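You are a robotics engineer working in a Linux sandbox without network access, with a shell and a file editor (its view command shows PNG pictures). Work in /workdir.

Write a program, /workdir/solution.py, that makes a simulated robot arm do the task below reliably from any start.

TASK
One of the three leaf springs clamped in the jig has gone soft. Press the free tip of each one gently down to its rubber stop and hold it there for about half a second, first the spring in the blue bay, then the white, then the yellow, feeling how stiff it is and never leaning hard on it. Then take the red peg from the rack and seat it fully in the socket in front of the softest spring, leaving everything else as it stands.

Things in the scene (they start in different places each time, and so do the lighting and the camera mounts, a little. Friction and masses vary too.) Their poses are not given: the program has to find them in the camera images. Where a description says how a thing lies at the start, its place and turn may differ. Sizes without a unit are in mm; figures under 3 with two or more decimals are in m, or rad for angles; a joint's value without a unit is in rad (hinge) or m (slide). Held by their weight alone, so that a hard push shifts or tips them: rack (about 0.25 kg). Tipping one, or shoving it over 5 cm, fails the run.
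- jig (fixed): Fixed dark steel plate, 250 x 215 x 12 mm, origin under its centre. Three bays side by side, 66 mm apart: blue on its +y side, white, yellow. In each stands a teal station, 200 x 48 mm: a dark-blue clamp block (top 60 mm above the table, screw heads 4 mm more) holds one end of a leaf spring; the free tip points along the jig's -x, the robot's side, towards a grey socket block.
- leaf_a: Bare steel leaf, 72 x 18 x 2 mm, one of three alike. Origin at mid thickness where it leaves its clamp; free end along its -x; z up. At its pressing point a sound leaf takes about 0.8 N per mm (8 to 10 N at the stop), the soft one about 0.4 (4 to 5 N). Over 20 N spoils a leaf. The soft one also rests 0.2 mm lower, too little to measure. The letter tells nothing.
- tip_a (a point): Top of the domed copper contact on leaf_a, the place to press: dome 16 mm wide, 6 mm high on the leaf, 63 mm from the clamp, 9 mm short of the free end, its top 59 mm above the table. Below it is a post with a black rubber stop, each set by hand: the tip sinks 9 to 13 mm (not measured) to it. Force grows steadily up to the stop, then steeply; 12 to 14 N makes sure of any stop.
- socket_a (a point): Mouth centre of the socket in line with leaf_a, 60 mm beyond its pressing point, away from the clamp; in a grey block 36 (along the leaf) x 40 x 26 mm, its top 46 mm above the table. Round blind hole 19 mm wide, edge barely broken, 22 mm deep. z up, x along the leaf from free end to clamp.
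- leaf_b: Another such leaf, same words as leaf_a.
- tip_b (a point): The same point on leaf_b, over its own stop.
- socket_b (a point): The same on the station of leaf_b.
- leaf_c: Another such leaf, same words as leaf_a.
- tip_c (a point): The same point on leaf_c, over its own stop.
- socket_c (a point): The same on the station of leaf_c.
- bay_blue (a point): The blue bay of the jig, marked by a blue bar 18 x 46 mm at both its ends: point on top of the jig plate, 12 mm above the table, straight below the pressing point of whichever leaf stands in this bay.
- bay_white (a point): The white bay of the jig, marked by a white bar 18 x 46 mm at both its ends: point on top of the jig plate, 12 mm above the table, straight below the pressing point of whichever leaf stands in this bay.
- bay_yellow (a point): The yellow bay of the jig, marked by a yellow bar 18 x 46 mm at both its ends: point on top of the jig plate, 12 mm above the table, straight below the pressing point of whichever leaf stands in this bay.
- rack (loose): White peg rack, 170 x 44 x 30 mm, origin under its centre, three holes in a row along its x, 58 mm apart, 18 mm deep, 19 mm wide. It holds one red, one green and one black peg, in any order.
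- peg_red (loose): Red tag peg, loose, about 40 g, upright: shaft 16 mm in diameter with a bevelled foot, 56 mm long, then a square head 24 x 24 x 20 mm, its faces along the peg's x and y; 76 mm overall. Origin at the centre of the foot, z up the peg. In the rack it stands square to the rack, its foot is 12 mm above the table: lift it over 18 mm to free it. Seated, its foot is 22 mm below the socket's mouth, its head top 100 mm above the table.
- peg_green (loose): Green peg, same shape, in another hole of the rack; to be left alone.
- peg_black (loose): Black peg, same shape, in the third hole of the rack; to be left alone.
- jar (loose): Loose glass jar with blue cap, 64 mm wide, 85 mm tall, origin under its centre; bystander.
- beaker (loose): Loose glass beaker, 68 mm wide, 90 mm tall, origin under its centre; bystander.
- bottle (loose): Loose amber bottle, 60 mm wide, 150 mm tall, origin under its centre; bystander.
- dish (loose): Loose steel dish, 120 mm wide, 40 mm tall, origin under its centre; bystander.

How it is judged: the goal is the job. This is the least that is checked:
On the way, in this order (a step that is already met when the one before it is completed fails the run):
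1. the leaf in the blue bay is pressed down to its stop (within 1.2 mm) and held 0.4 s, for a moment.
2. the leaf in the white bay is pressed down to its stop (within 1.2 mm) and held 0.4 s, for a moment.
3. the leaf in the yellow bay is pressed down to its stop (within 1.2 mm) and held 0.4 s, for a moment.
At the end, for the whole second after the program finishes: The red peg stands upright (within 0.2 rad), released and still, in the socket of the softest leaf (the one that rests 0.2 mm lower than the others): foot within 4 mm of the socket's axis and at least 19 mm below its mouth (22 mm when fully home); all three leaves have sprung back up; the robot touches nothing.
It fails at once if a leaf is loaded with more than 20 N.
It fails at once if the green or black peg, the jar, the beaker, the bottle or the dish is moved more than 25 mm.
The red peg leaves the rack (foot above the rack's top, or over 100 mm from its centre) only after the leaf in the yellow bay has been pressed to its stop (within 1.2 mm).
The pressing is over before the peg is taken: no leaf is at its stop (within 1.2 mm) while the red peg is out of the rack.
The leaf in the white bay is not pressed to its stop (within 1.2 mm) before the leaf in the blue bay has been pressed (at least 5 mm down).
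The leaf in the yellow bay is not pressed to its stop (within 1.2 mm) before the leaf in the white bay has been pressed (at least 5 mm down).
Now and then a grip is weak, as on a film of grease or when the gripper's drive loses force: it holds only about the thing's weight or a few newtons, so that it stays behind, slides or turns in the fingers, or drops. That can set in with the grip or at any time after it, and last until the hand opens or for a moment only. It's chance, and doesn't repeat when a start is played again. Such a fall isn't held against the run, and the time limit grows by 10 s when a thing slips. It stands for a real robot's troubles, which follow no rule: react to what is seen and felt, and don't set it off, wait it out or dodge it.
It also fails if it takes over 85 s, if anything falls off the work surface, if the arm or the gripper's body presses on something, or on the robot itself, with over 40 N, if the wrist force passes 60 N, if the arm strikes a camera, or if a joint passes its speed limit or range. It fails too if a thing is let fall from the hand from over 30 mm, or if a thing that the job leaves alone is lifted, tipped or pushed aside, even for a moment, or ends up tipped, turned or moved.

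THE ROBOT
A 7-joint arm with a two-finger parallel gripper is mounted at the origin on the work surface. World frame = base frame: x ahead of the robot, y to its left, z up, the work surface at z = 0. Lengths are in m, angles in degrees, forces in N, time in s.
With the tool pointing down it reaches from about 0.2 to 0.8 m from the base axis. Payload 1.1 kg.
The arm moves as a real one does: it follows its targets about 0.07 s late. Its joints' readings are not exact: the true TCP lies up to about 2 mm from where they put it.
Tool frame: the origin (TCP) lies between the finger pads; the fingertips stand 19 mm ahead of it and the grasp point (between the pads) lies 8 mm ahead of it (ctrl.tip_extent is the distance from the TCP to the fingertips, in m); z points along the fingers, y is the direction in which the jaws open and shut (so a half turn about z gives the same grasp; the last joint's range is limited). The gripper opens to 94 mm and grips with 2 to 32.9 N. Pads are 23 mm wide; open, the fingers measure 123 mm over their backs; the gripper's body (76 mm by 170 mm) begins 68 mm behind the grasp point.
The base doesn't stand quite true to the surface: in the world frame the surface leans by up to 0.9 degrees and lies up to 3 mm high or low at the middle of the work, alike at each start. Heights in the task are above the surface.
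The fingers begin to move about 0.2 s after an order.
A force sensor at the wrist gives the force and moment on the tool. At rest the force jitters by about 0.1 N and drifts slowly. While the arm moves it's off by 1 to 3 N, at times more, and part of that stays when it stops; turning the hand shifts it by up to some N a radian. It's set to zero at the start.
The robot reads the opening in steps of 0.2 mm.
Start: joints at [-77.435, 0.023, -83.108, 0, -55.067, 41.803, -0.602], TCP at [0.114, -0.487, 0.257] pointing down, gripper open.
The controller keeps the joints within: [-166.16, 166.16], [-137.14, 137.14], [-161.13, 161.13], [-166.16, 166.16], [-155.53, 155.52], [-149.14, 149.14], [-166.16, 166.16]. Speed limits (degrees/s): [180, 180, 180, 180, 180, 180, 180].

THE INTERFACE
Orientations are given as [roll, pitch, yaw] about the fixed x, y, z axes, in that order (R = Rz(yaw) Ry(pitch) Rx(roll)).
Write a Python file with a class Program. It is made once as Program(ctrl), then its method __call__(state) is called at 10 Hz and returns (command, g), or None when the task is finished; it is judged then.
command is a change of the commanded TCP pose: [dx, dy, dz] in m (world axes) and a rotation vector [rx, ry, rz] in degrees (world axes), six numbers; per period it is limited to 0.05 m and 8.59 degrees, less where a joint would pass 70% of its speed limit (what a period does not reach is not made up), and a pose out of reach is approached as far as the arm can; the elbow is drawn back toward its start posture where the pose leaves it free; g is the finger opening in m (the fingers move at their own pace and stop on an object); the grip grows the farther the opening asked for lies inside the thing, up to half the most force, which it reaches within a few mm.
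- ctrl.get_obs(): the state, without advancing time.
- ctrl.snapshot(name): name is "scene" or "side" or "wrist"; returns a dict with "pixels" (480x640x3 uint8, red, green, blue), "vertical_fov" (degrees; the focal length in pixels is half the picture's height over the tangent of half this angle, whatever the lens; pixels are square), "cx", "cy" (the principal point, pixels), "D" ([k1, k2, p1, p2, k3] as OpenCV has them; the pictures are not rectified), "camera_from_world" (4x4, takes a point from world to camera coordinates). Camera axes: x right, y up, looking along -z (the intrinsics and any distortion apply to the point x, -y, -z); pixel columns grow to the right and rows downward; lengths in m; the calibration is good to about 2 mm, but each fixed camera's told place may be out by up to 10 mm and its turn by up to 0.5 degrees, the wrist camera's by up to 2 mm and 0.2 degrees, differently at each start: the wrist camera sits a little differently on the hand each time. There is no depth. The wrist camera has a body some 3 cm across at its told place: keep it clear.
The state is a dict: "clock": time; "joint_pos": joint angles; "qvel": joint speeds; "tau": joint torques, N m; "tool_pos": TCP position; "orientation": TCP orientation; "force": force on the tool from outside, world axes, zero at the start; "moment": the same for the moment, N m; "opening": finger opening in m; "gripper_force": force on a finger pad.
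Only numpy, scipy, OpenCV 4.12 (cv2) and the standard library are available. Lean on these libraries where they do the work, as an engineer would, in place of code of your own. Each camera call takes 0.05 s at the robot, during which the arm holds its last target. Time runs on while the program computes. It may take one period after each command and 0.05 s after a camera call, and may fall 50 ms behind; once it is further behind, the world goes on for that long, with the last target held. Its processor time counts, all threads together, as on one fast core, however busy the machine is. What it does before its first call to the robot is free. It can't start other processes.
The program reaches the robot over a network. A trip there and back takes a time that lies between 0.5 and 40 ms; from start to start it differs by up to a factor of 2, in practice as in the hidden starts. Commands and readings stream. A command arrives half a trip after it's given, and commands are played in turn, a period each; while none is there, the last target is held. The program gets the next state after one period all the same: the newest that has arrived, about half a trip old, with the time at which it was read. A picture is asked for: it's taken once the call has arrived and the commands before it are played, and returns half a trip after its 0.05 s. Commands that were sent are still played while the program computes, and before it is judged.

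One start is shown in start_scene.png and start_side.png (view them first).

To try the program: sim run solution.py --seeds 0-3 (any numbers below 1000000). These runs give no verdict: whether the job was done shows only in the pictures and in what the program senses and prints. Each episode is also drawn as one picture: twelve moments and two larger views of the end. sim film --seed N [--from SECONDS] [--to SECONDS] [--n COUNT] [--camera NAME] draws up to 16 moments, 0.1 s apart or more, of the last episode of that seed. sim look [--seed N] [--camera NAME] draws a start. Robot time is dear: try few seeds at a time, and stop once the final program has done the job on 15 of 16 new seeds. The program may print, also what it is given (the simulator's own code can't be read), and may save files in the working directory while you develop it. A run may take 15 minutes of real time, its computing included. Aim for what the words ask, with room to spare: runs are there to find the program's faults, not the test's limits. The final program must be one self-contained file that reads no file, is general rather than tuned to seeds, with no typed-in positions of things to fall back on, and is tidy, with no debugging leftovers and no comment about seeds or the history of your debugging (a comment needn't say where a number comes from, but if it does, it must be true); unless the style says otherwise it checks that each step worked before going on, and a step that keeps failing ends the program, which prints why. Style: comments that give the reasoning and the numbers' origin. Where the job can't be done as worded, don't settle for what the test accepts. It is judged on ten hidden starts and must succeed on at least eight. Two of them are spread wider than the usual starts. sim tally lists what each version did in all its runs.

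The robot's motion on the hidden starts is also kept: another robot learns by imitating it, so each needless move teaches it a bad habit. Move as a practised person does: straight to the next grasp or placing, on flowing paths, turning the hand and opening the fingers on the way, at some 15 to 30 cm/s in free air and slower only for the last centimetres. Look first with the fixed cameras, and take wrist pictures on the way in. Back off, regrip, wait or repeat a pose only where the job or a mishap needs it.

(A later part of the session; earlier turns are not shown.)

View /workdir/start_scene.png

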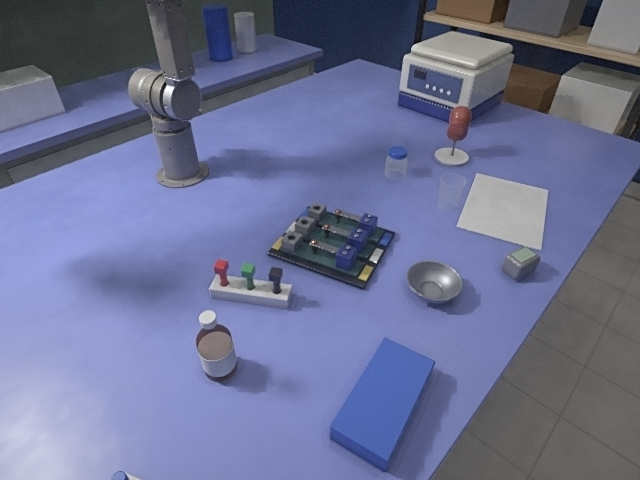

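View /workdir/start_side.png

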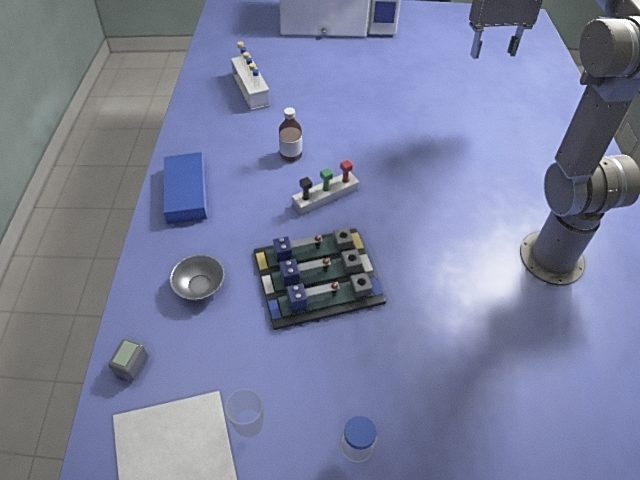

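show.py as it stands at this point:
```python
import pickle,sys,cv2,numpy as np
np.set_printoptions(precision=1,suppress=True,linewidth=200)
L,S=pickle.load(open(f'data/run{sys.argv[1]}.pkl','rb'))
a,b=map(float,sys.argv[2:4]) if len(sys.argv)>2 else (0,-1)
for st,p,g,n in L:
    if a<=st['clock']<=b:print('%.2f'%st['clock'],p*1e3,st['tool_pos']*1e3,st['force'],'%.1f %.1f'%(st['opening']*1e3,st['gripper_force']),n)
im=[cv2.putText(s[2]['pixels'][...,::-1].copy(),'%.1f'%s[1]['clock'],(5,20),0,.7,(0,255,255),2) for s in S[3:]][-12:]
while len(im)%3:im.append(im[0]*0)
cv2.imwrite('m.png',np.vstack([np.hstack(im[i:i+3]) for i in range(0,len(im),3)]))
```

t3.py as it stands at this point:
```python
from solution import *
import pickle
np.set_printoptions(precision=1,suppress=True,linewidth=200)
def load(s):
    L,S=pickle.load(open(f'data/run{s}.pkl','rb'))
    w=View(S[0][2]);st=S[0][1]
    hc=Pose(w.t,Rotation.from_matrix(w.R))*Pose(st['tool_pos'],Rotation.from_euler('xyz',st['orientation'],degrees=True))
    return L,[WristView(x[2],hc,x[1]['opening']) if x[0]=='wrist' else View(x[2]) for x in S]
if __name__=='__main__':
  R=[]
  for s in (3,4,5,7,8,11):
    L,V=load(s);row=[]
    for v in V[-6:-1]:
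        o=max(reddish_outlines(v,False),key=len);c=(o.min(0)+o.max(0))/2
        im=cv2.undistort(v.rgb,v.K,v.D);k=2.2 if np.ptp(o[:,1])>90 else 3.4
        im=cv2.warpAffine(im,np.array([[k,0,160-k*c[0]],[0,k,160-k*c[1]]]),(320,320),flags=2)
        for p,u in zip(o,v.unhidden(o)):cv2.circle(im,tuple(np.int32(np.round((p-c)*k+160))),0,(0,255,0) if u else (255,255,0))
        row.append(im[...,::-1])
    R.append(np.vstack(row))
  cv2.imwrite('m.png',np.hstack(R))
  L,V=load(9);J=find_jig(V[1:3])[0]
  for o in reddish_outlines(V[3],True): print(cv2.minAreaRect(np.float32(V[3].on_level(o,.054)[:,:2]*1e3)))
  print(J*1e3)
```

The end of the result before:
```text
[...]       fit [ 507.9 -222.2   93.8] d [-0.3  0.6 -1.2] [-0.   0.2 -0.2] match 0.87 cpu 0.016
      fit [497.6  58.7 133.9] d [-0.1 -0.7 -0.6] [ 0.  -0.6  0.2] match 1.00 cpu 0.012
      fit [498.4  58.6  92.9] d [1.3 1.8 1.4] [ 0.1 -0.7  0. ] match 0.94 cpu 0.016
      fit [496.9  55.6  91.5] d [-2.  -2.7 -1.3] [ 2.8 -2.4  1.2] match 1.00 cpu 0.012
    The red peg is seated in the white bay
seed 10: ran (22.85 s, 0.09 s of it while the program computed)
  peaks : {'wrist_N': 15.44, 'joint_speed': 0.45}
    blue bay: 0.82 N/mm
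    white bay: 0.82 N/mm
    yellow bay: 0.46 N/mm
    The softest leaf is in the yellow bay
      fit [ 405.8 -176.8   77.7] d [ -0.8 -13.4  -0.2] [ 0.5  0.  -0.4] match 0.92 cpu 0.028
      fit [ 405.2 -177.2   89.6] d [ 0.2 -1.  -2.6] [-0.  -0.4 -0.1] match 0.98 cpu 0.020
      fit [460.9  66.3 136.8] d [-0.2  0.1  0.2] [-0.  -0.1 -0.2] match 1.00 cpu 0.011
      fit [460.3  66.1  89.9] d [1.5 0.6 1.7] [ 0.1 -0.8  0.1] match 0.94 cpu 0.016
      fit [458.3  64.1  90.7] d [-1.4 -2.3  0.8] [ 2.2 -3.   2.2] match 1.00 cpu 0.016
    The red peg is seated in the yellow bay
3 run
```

```bash
cd /workdir; python3 show.py 8 14.7 21.5; python3 -c "
from t3 import *
L,V=load(8)
print(measure_domes(V[3],find_jig(V[1:3])[0])[0]*1e3)
for v in V[7:9]+V[-3:-1]:
    m=measure_domes(v,find_jig(V[1:3])[0]);print(m and (m[0]*1e3,np.degrees(m[1])))
print(np.degrees(measure_domes(V[3],find_jig(V[1:3])[0])[1]))
R=[]
for v in V[6:11]+V[-3:-2]:
    o=max(reddish_outlines(v,False),key=len);print(o[:,1].min(),o[:,1].max())
    im=cv2.resize(v.rgb[210:420,320:420,::-1],None,fx=3.2,fy=3.2,interpolation=2)
    for p,u in zip(o,v.unhidden(o)):cv2.circle(im,tuple(np.int32((p-[319.5,209.5])*3.2)),0,(0,255,0) if u else (0,255,255))
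    R.append(im)
cv2.imwrite('m.png',np.vstack([np.hstack(R),np.hstack([V[i].rgb[...,::-1] for i in(3,5,8)])]))
"
```

View /workdir/m.png

```text
14.72 [ 354.6 -273.2  136.5] [ 337.4 -262.6  158. ] [ 1.1  0.7 -0.3] 47.9 0.0 deliver/take_standing/take/move
14.82 [ 364.7 -275.1  123.2] [ 346.5 -270.1  147.9] [ 1.1  1.6 -0.6] 47.9 0.0 deliver/take_standing/take/move
14.93 [ 369.  -275.5  112.8] [ 355.3 -275.7  133.8] [ 1.1 -0.7  0.1] 47.9 0.0 deliver/take_standing/take/move
15.03 [ 369.1 -275.6  104.8] [ 362.9 -277.6  120.9] [ 1.4 -1.   0.7] 47.9 0.0 deliver/take_standing/take/move
15.12 [ 369.1 -275.6   97.2] [ 368.8 -279.1  113.6] [ 1.6  0.4 -0.5] 47.9 0.0 deliver/take_standing/take/move
15.22 [ 369.1 -275.6   90.8] [ 370.8 -279.3  107.1] [ 1.5  0.4 -0.4] 47.9 0.0 deliver/take_standing/take/move
15.32 [ 369.1 -275.6   86.4] [ 370.1 -277.9   98.5] [ 1.4  0.7 -0.8] 47.9 0.0 deliver/take_standing/take/move
15.43 [ 369.1 -275.6   84.8] [ 369.4 -276.9   91.3] [ 1.1  0.4 -0.4] 47.9 0.0 deliver/take_standing/take/move
15.53 [ 369.1 -275.6   84.8] [ 369.1 -276.3   87.1] [0.7 0.6 0.5] 47.9 0.0 deliver/take_standing/take/close_jaws/stay
15.62 [ 369.1 -275.6   84.8] [ 369.2 -276.2   85.8] [ 1.2  0.5 -0.1] 47.9 0.0 deliver/take_standing/take/close_jaws/stay
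15.72 [ 369.1 -275.6   84.8] [ 369.3 -276.2   85.9] [ 1.   0.3 -0.1] 47.9 0.0 deliver/take_standing/take/close_jaws/stay
15.82 [ 369.1 -275.6   84.8] [ 369.3 -276.2   85.9] [ 1.   0.2 -0.1] 35.4 0.0 deliver/take_standing/take/close_jaws/stay
15.93 [ 369.1 -275.6   85.8] [ 369.4 -276.    85.9] [ 1.2  0.3 -0.3] 24.2 16.5 deliver/take_standing/take/creep
16.02 [ 369.1 -275.6   87.8] [ 369.5 -276.    85.9] [ 1.1  0.4 -0.4] 24.2 16.4 deliver/take_standing/take/creep
16.12 [ 369.1 -275.6   90.8] [ 369.5 -276.    85.8] [ 1.2  0.4 -0.4] 24.2 16.4 deliver/take_standing/take/creep
16.23 [ 369.1 -275.8   94.8] [ 368.8 -275.4   85.9] [ 1.2 -0.  -0.1] 24.2 16.4 deliver/take_standing/take/creep
16.32 [ 369.4 -276.    99.8] [ 367.3 -274.3   86.8] [ 1.7 -0.5 -0.8] 24.2 16.4 deliver/take_standing/take/creep
16.43 [ 369.7 -276.3  106.8] [ 367.2 -274.2   92.4] [ 0.4  0.7 -1.7] 24.2 16.4 deliver/take_standing/take/creep
16.52 [ 369.7 -276.3  116.8] [ 368.5 -275.3  100.4] [ 0.8  0.5 -1. ] 24.2 16.4 deliver/take_standing/take
16.68 [ 369.6 -276.4  130.1] [ 369.6 -276.1  110.5] [ 0.6 -0.  -0.8] 24.2 16.4 deliver/seat/carry/move
16.77 [ 369.9 -275.3  146.9] [ 369.2 -275.7  121.3] [ 1.   1.2 -0.1] 24.2 16.4 deliver/seat/carry/move
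16.88 [ 370.8 -271.1  162.5] [ 369.6 -276.1  136.8] [ 1.5  0.5 -1.2] 24.2 16.4 deliver/seat/carry/move
16.98 [ 372.9 -261.7  172.1] [ 370.3 -274.8  154.2] [1.  0.2 0.1] 24.2 16.4 deliver/seat/carry/move
17.07 [ 376.3 -246.2  176.5] [ 372.2 -269.2  168.4] [1.6 0.5 1.1] 24.2 16.4 deliver/seat/carry/move
17.18 [ 380.8 -225.9  179.8] [ 375.1 -257.7  176.7] [1.4 1.3 0.7] 24.2 16.4 deliver/seat/carry/move
17.27 [ 386.1 -201.7  182. ] [ 381.2 -241.7  183.6] [ 1.5 -0.1  0.8] 24.2 16.4 deliver/seat/carry/move
17.38 [ 392.1 -174.5  183.3] [ 386.1 -219.9  187. ] [ 1.1  1.4 -0.1] 24.2 16.4 deliver/seat/carry/move
17.48 [ 398.6 -145.3  183.5] [ 391.2 -194.2  188.8] [ 1.1 -2.5 -1.3] 24.2 16.4 deliver/seat/carry/move
17.57 [ 405.2 -115.2  182.8] [ 396.9 -165.9  189.8] [-0.6 -0.4 -0.1] 24.2 16.4 deliver/seat/carry/move
17.68 [411.9 -84.9 181.2] [ 403.6 -136.3  189.7] [0.3 0.9 0.6] 24.2 16.4 deliver/seat/carry/move
17.77 [418.4 -55.6 178.7] [ 410.3 -105.9  188.8] [ 2.6  1.7 -0.1] 24.2 16.4 deliver/seat/carry/move
17.88 [424.4 -28.2 175.4] [416.5 -75.6 187.4] [ 0.3  2.7 -2.4] 24.2 16.4 deliver/seat/carry/move
17.98 [429.9  -3.5 171.4] [421.3 -46.4 186.4] [ 1.8 -0.3 -1.4] 24.2 16.4 deliver/seat/carry/move
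18.07 [434.4  17.3 166.6] [426.  -19.6 182.1] [2.1 0.8 0.4] 24.2 16.4 deliver/seat/carry/move
18.18 [438.   33.4 161.1] [429.4   3.9 175.6] [1.9 1.1 1. ] 24.2 16.4 deliver/seat/carry/move
18.27 [440.3  43.7 155. ] [432.7  23.2 169.6] [ 2.   1.1 -0.1] 24.2 16.4 deliver/seat/carry/move
18.38 [441.1  47.4 148.3] [436.2  37.5 163.9] [1.1 1.1 0.6] 24.2 16.4 deliver/seat/carry/move
18.48 [441.1  47.4 140.3] [440.4  46.  158.1] [ 0.8 -0.2 -0.5] 24.2 16.4 deliver/seat/move
18.57 [441.1  47.4 134.3] [444.1  48.5 152.2] [2.6 0.7 0.7] 24.2 16.4 deliver/seat/move
18.68 [440.8  46.4 131.3] [442.9  48.4 142.7] [ 2.1  0.8 -1.1] 24.2 16.4 deliver/seat/lower_into/creep
18.83 [440.8  45.4 128.8] [441.2  48.2 134.9] [ 1.6  0.8 -0.3] 24.2 16.4 deliver/seat/lower_into/creep
18.93 [440.8  44.4 126.8] [441.1  48.2 132.2] [ 1.   0.5 -0.5] 24.2 16.4 deliver/seat/lower_into/creep
19.03 [440.9  43.4 126. ] [440.8  48.  129.4] [ 1.1 -0.1 -0.2] 24.2 16.4 deliver/seat/lower_into/creep
19.13 [441.   43.2 124.4] [440.6  46.3 127.4] [1.1 0.1 0. ] 24.2 16.4 deliver/seat/lower_into/creep
19.23 [440.9  44.1 123.6] [441.   44.2 126.4] [ 1.4  1.  -0.7] 24.2 16.4 deliver/seat/lower_into/creep
19.33 [440.8  45.1 122.8] [440.9  43.7 125. ] [ 1.8  0.6 -0.6] 24.2 16.4 deliver/seat/lower_into/creep
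19.43 [440.7  46.1 122. ] [440.9  43.7 124.1] [1.2 0.6 0.1] 24.2 16.4 deliver/seat/lower_into/creep
19.53 [440.6  47.1 121.2] [441.   43.7 123.3] [ 1.7  0.7 -0.4] 24.2 16.4 deliver/seat/lower_into/creep
19.63 [440.4  48.1 119.6] [440.9  43.7 122.5] [0.9 1.  0. ] 24.2 16.4 deliver/seat/lower_into/creep
19.73 [440.3  49.  118. ] [441.   44.1 121.5] [1.  0.8 0.1] 24.2 16.4 deliver/seat/lower_into/creep
19.83 [440.3  49.  115.7] [440.7  45.8 119.8] [ 1.   0.7 -0.2] 24.2 16.4 deliver/seat/lower_into/creep
19.93 [440.3  49.  112.7] [440.6  47.4 117.9] [ 1.2  1.  -0.3] 24.2 16.4 deliver/seat/lower_into/creep
20.03 [440.3  49.  113.7] [441.   47.6 117.3] [-1.6 -0.7 12.3] 24.2 16.4 deliver/seat/lower_into
20.13 [439.7  48.1 120.7] [440.3  47.4 114.2] [ 1.  -0.7 -0.9] 24.2 16.4 deliver/seat/move
20.28 [438.4  46.3 132.1] [440.   47.4 113.8] [ 2.  -1.8 -0.3] 24.0 16.4 deliver/seat/move
20.38 [437.7  45.3 136.5] [437.7  47.2 117.9] [ 4.2 -2.1 -1.4] 24.0 16.4 deliver/seat/move
20.48 [438.1  45.2 135.6] [435.8  47.1 129.4] [-0.2  1.6  0.2] 24.0 16.4 deliver/seat/lower_into/creep
20.64 [438.1  45.1 132.9] [437.5  47.2 136. ] [ 1.4  1.2 -0.7] 24.0 16.4 deliver/seat/lower_into/creep
20.74 [438.1  45.5 130.1] [437.6  46.2 136. ] [ 1.1  0.8 -0.8] 24.0 16.4 deliver/seat/lower_into/creep
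20.84 [438.   46.3 127.4] [438.4  45.4 136. ] [ 1.6  0.7 -0.3] 24.0 16.4 deliver/seat/lower_into/creep
20.94 [437.5  47.2 124.7] [440.   45.4 135.6] [2.  0.7 0.1] 24.0 16.4 deliver/seat/lower_into/creep
21.04 [437.   48.  122.6] [439.7  45.4 131.6] [ 0.3  0.6 -0.5] 24.0 16.4 deliver/seat/lower_into/creep
21.14 [436.9  48.9 121.8] [438.2  45.2 127. ] [ 1.5  0.1 -0.5] 24.0 16.4 deliver/seat/lower_into/creep
21.24 [436.9  49.6 121. ] [437.4  45.5 124.1] [ 1.7  0.3 -0.6] 24.0 16.4 deliver/seat/lower_into/creep
21.34 [436.9  50.1 120.2] [437.3  45.8 122.9] [ 1.1  0.7 -0.6] 24.0 16.4 deliver/seat/lower_into/creep
21.44 [437.   49.9 118.6] [437.3  47.1 121.9] [ 1.5  0.6 -0.5] 24.0 16.4 deliver/seat/lower_into/creep
[[476.7 188.   59.3]
 [488.1 123.1  59.3]
 [499.5  58.   59.3]]
(array([[476.6, 187.3,  58.9],
       [487.9, 122.4,  58.9],
       [499.4,  57.3,  58.9]]), np.float64(9.928877329868685))
(array([[476.8, 187.6,  59.2],
       [488.2, 122.6,  59.2],
       [499.5,  57.5,  59.2]]), np.float64(9.93988173976173))
None
(array([[476.7, 187.3,  59.5],
       [488.1, 122.5,  59.5],
       [499.5,  57.3,  59.5]]), np.float64(9.956166545705104))
9.935607143801953
250.00679207281001 377.63021743102536
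250.00704328339424 377.63021743102536
251.0073267270721 378.56522134223496
249.00674584823483 377.62638977479503
250.00654584082977 377.62638977479503
259.0143480866519 377.62638977479503
```

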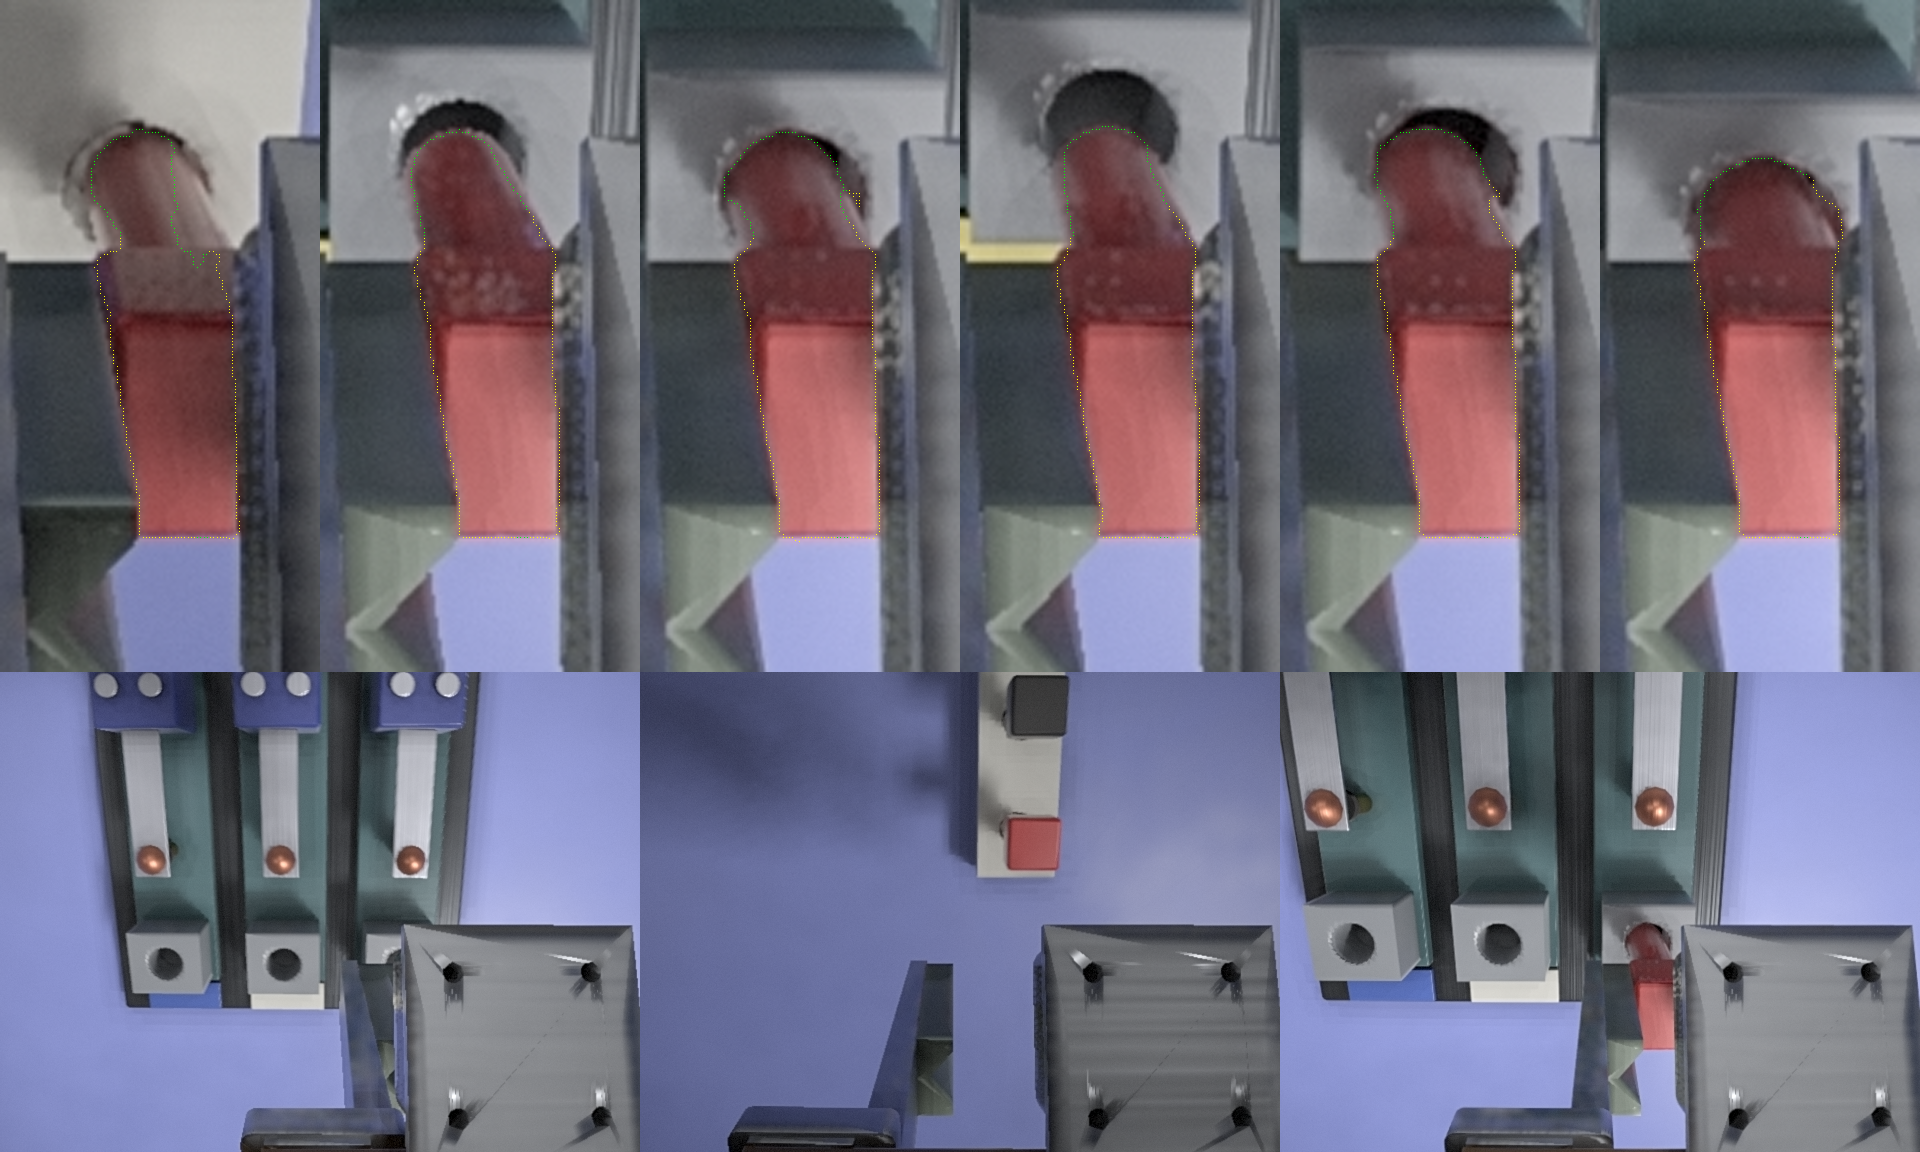

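```bash
cd /workdir; cat > t5.py <<'E'
from t3 import *
import sys
for s in map(int,sys.argv[1:]):
    L,V=load(s);J=find_jig(V[1:3])[0];D,yaw=measure_domes(V[3],J);r,y=find_peg_in_rack(V[1:3]);r[2]+=D[:,2].mean()-.059
    hand=lambda st:Pose(st['tool_pos'],Rotation.from_euler('xyz',st['orientation'],degrees=True))
    g=[l[0] for l in L if 'close_jaws' in l[3]][-1];c=[l[0] for l in L if l[3].endswith('lower_into')][-1]
    Lt=c['tool_pos'][2]-(D[:,2].mean()-.035)
    p,m=fit_peg(V[4:6],Pose(r,turn_z(y)),(.02,.02,.002,.005,.005,.15),.018)
    grip=hand(g).inv()*p;grip.turn=Rotation.from_euler('y',np.pi+pitch_in(grip));out=[];pads=[]
    for v in V[6:9]:
        o=max(reddish_outlines(v,False),key=len);row=v.project(v.hand.point(grip.place))[1]
        b=o[abs(o[:,1]-row)<12];b=b[b[:,0]<b[:,0].mean()]
        hi=v.hand.inv();e=hi.point(v.eye);ray=hi.point(v.on_level(b,0))-e
        pads.append(np.median((e+ray*(-.0115-e[0])/ray[:,:1])[:,1])*1e3-12)
    v=V[7]
    for db,h in(((.001,.002,.008,.01,.15,.02),1),((.001,.002,.0001,.001,.15,.02),0)):
        q,m2=fit_peg([v],v.hand*grip,db,held=h);out.append(foot_of(v.hand.inv()*q)*1e3)
    print(s,'L %.1f'%(Lt*1e3),'rack',foot_of(grip)*1e3,*out,'pad',np.array(pads))
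E
python3 t5.py 5 6 8 9 10; for s in 5 6 9 10; do python3 show.py $s 0 40 | grep -E "lower_into|seat/move" | head -16; echo; done
```

```text
5 L 75.2 rack [ 0.4  0.6 74.2] [-0.4 -0.3 75.7] [-0.9 -0.2 74.2] pad [-1.3 -1.4 -1.4]
6 L 74.1 rack [ 0.6  0.5 74.1] [ 0.1 -0.3 75.4] [-0.3 -0.1 74.1] pad [-1. -1. -1.]
8 L 74.8 rack [ 0.5  0.5 74.1] [ 0.4  1.1 76.7] [-0.5  1.4 74.1] pad [0.4 0.5 0.5]
9 L 75.2 rack [ 0.6  0.2 74.1] [ 0.5  0.1 75.3] [ 0.1  0.3 74.1] pad [-1.6 -1.4 -1.3]
10 L 74.8 rack [ 0.3  0.6 74.1] [-0.1 -0.5 76.3] [-0.8 -0.3 74.1] pad [0.9 1.  1. ]
19.93 [534.4 240.6 141.8] [532.3 239.6 157.7] [ 0.2 -0.6 -0.9] 24.0 16.4 deliver/seat/move
20.02 [534.4 240.6 135.8] [535.6 242.1 152.5] [-0.  -0.6  0.8] 24.0 16.4 deliver/seat/move
20.12 [534.  240.6 132.8] [536.5 242.1 145.2] [-0.7 -1.2 -0.1] 24.0 16.4 deliver/seat/lower_into/creep
20.28 [533.9 240.8 129.8] [534.5 241.1 136.7] [-0.4 -0.9 -0.9] 24.0 16.4 deliver/seat/lower_into/creep
20.38 [533.7 241.1 127.2] [534.5 241.  134. ] [ 0.2 -0.8 -0.4] 24.0 16.4 deliver/seat/lower_into/creep
20.48 [533.6 241.4 125.2] [534.1 240.8 130.6] [ 0.2 -0.1 -0.2] 24.0 16.4 deliver/seat/lower_into/creep
20.58 [533.6 241.7 124.4] [533.9 240.6 127.7] [ 0.3 -0.5 -0.3] 24.0 16.4 deliver/seat/lower_into/creep
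20.68 [533.6 242.1 123.6] [533.9 240.6 125.8] [-0.2 -1.  -0.6] 24.0 16.4 deliver/seat/lower_into/creep
20.78 [533.5 242.5 122.8] [534.  240.7 124.9] [-0.1 -1.  -0.5] 24.0 16.4 deliver/seat/lower_into/creep
20.88 [533.5 242.6 121.2] [534.  241.2 124.3] [-0.1 -1.4 -0.2] 24.0 16.4 deliver/seat/lower_into/creep
20.98 [533.7 242.3 119.6] [533.8 242.  123.3] [ 0.2 -1.   0.1] 24.0 16.4 deliver/seat/lower_into/creep
21.08 [533.9 242.  118. ] [533.7 242.1 121.6] [ 0.3 -1.   0. ] 24.0 16.4 deliver/seat/lower_into/creep
21.18 [534.1 241.7 116.4] [533.6 242.1 119.9] [ 0.4 -1.1  0.3] 24.0 16.4 deliver/seat/lower_into/creep
21.28 [534.1 241.7 114.1] [533.7 242.1 118.2] [ 0.5 -0.8  0.1] 24.0 16.4 deliver/seat/lower_into/creep
21.38 [534.1 241.7 111.1] [533.8 242.2 116.5] [ 0.9 -0.5  0.4] 24.0 16.4 deliver/seat/lower_into/creep
21.48 [534.1 241.7 108.1] [533.8 242.2 114.1] [ 0.1 -0.5 -0.1] 24.0 16.4 deliver/seat/lower_into/creep

18.28 [474.1  80.1 143.7] [472.5  77.2 160.9] [-0.5 -0.1 -0.5] 24.0 16.4 deliver/seat/move
18.38 [474.1  80.1 137.7] [476.5  81.  155.3] [-0.7 -0.2 -0.4] 24.0 16.4 deliver/seat/move
18.48 [473.8  80.  134.7] [476.7  80.3 147. ] [-0.9 -0.7 -0.2] 24.0 16.4 deliver/seat/lower_into/creep
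18.64 [473.8  80.2 131.8] [474.6  79.6 138.7] [-1.3 -0.2 -0.3] 24.0 16.4 deliver/seat/lower_into/creep
18.74 [473.8  80.5 129.3] [474.6  79.5 135.7] [-0.7 -0.5 -0.2] 24.0 16.4 deliver/seat/lower_into/creep
18.84 [474.   80.7 127.4] [474.2  79.8 132.4] [-1.4  0.1 -0. ] 24.0 16.4 deliver/seat/lower_into/creep
18.94 [474.1  80.5 126.6] [474.   80.3 129.7] [-1.5  0.1 -0.2] 24.0 16.4 deliver/seat/lower_into/creep
19.04 [474.3  80.3 125.8] [474.   80.4 127.9] [-1.2  0.3 -0.4] 24.0 16.4 deliver/seat/lower_into/creep
19.14 [474.5  80.1 125. ] [474.2  80.5 127.2] [-1.2  0.  -0.4] 24.0 16.4 deliver/seat/lower_into/creep
19.24 [474.6  79.9 123.4] [474.4  80.5 126.4] [-0.9 -0.1 -0.5] 24.0 16.4 deliver/seat/lower_into/creep
19.34 [474.7  79.7 121.8] [474.6  80.5 125.4] [-0.6  0.  -0.3] 24.0 16.4 deliver/seat/lower_into/creep
19.44 [474.8  79.5 120.2] [474.6  80.5 123.7] [-0.6 -0.4  0.3] 24.0 16.4 deliver/seat/lower_into/creep
19.54 [474.8  79.5 118.5] [474.6  80.5 122. ] [-0.9 -0.4 -0.1] 24.0 16.4 deliver/seat/lower_into/creep
19.64 [474.8  79.5 116. ] [474.7  80.5 120.3] [-0.9 -0.  -0.2] 24.0 16.4 deliver/seat/lower_into/creep
19.74 [474.8  79.5 113. ] [474.7  80.6 118.4] [-0.8 -0.4  0.2] 24.0 16.4 deliver/seat/lower_into/creep
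19.84 [474.8  79.5 110. ] [474.8  80.3 115.7] [-0.6 -0.1 -0.4] 24.0 16.4 deliver/seat/lower_into/creep

18.12 [498.7  58.  143.4] [500.   57.5 164.5] [-1.6  0.1 -1. ] 24.0 16.4 deliver/seat/move
18.22 [498.7  58.  137.4] [499.3  59.4 154.4] [-0.9  1.1 -0.4] 24.0 16.4 deliver/seat/move
18.32 [498.7  57.5 134.4] [498.6  58.7 144.4] [-1.5  0.9 -0.6] 24.0 16.4 deliver/seat/lower_into/creep
18.48 [498.6  57.2 131.7] [498.1  58.4 137.3] [-0.6  0.1 -0.7] 24.0 16.4 deliver/seat/lower_into/creep
18.57 [498.5  57.  129.3] [498.8  58.3 135. ] [-0.4  0.5 -0.5] 24.0 16.4 deliver/seat/lower_into/creep
18.68 [498.4  56.8 127.4] [498.5  58.2 132.1] [-0.5  0.3 -0.9] 24.0 16.4 deliver/seat/lower_into/creep
18.77 [498.4  56.7 125.8] [498.3  58.2 129.6] [-0.6  0.2 -0.5] 24.0 16.4 deliver/seat/lower_into/creep
18.88 [498.3  56.6 124.2] [498.2  58.1 127.7] [-0.4  1.1 -0.4] 24.0 16.4 deliver/seat/lower_into/creep
18.98 [498.3  56.4 122.6] [498.2  58.1 126.2] [-0.7  0.7 -0.1] 24.0 16.4 deliver/seat/lower_into/creep
19.07 [498.2  56.4 121. ] [498.2  57.9 124.6] [-0.3 -0.2 -0.6] 24.0 16.4 deliver/seat/lower_into/creep
19.18 [498.1  56.8 119.4] [498.2  57.1 122.9] [-1.2 -0.5 -0.5] 24.0 16.4 deliver/seat/lower_into/creep
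19.27 [498.1  56.8 117.4] [498.2  56.6 121.3] [-0.3  0.4 -0.4] 24.0 16.4 deliver/seat/lower_into/creep
19.38 [498.1  56.8 114.7] [498.1  56.6 119.6] [-0.5  0.7 -0.6] 24.0 16.4 deliver/seat/lower_into/creep
19.48 [498.1  56.8 111.7] [498.   56.6 117.4] [-0.3  0.8 -0.1] 24.0 16.4 deliver/seat/lower_into/creep
19.57 [498.1  56.8 108.7] [498.   56.6 114.6] [-0.9  0.4 -0.5] 24.0 16.4 deliver/seat/lower_into/creep
19.68 [498.1  56.8 106.4] [498.   56.6 111.5] [-0.7  1.1 -0.4] 24.0 16.4 deliver/seat/lower_into/creep

17.91 [459.2  65.4 142.6] [456.5  64.3 161.7] [ 0.8 -1.2 -1.3] 24.2 16.3 deliver/seat/move
18.01 [459.2  65.4 136.6] [461.1  67.6 157.3] [ 0.9 -0.2  0.5] 24.2 16.3 deliver/seat/move
18.11 [458.8  64.7 133.6] [461.4  66.8 148.1] [-0.7 -0.5 -0.5] 24.2 16.3 deliver/seat/lower_into/creep
18.27 [458.9  64.2 130.6] [459.2  66.2 138.2] [ 0.2 -0.5 -0.7] 24.2 16.3 deliver/seat/lower_into/creep
18.37 [458.9  63.8 128. ] [459.2  66.  135. ] [-0.  -0.4 -0.2] 24.2 16.3 deliver/seat/lower_into/creep
18.47 [459.   63.5 125.9] [458.8  65.9 131.5] [-0.5 -0.4 -0.5] 24.2 16.3 deliver/seat/lower_into/creep
18.57 [459.1  63.2 124.3] [458.6  65.8 128.5] [-0.6 -0.6 -1. ] 24.2 16.3 deliver/seat/lower_into/creep
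18.67 [459.2  63.3 122.7] [458.8  65.1 126.3] [-0.3 -0.5 -1.1] 24.2 16.3 deliver/seat/lower_into/creep
18.77 [459.1  63.8 121.9] [459.   64.1 124.7] [-0.5 -0.5 -0.9] 24.2 16.3 deliver/seat/lower_into/creep
18.87 [459.1  64.6 121.1] [459.1  63.7 123.3] [-0.1 -0.3 -0.8] 24.2 16.3 deliver/seat/lower_into/creep
18.97 [459.   65.4 120.3] [459.2  63.7 122.4] [-0.4 -0.5 -0.6] 24.2 16.3 deliver/seat/lower_into/creep
19.07 [458.9  66.1 118.7] [459.3  63.7 121.7] [-0.4 -0.2 -0.1] 24.2 16.3 deliver/seat/lower_into/creep
19.17 [458.8  66.9 117.1] [459.4  63.7 120.7] [-0.7 -0.3 -0.7] 24.2 16.3 deliver/seat/lower_into/creep
19.27 [458.8  66.9 114.9] [459.3  63.7 119.1] [ 0.1 -0.2  0.1] 24.2 16.3 deliver/seat/lower_into/creep
19.37 [458.8  66.9 111.9] [459.3  63.7 117.3] [-0.3  0.1  1. ] 24.2 16.3 deliver/seat/lower_into/creep
19.47 [458.8  66.9 108.9] [459.3  64.5 114.9] [ 0.2 -0.7  0.6] 24.2 16.3 deliver/seat/lower_into/creep
```

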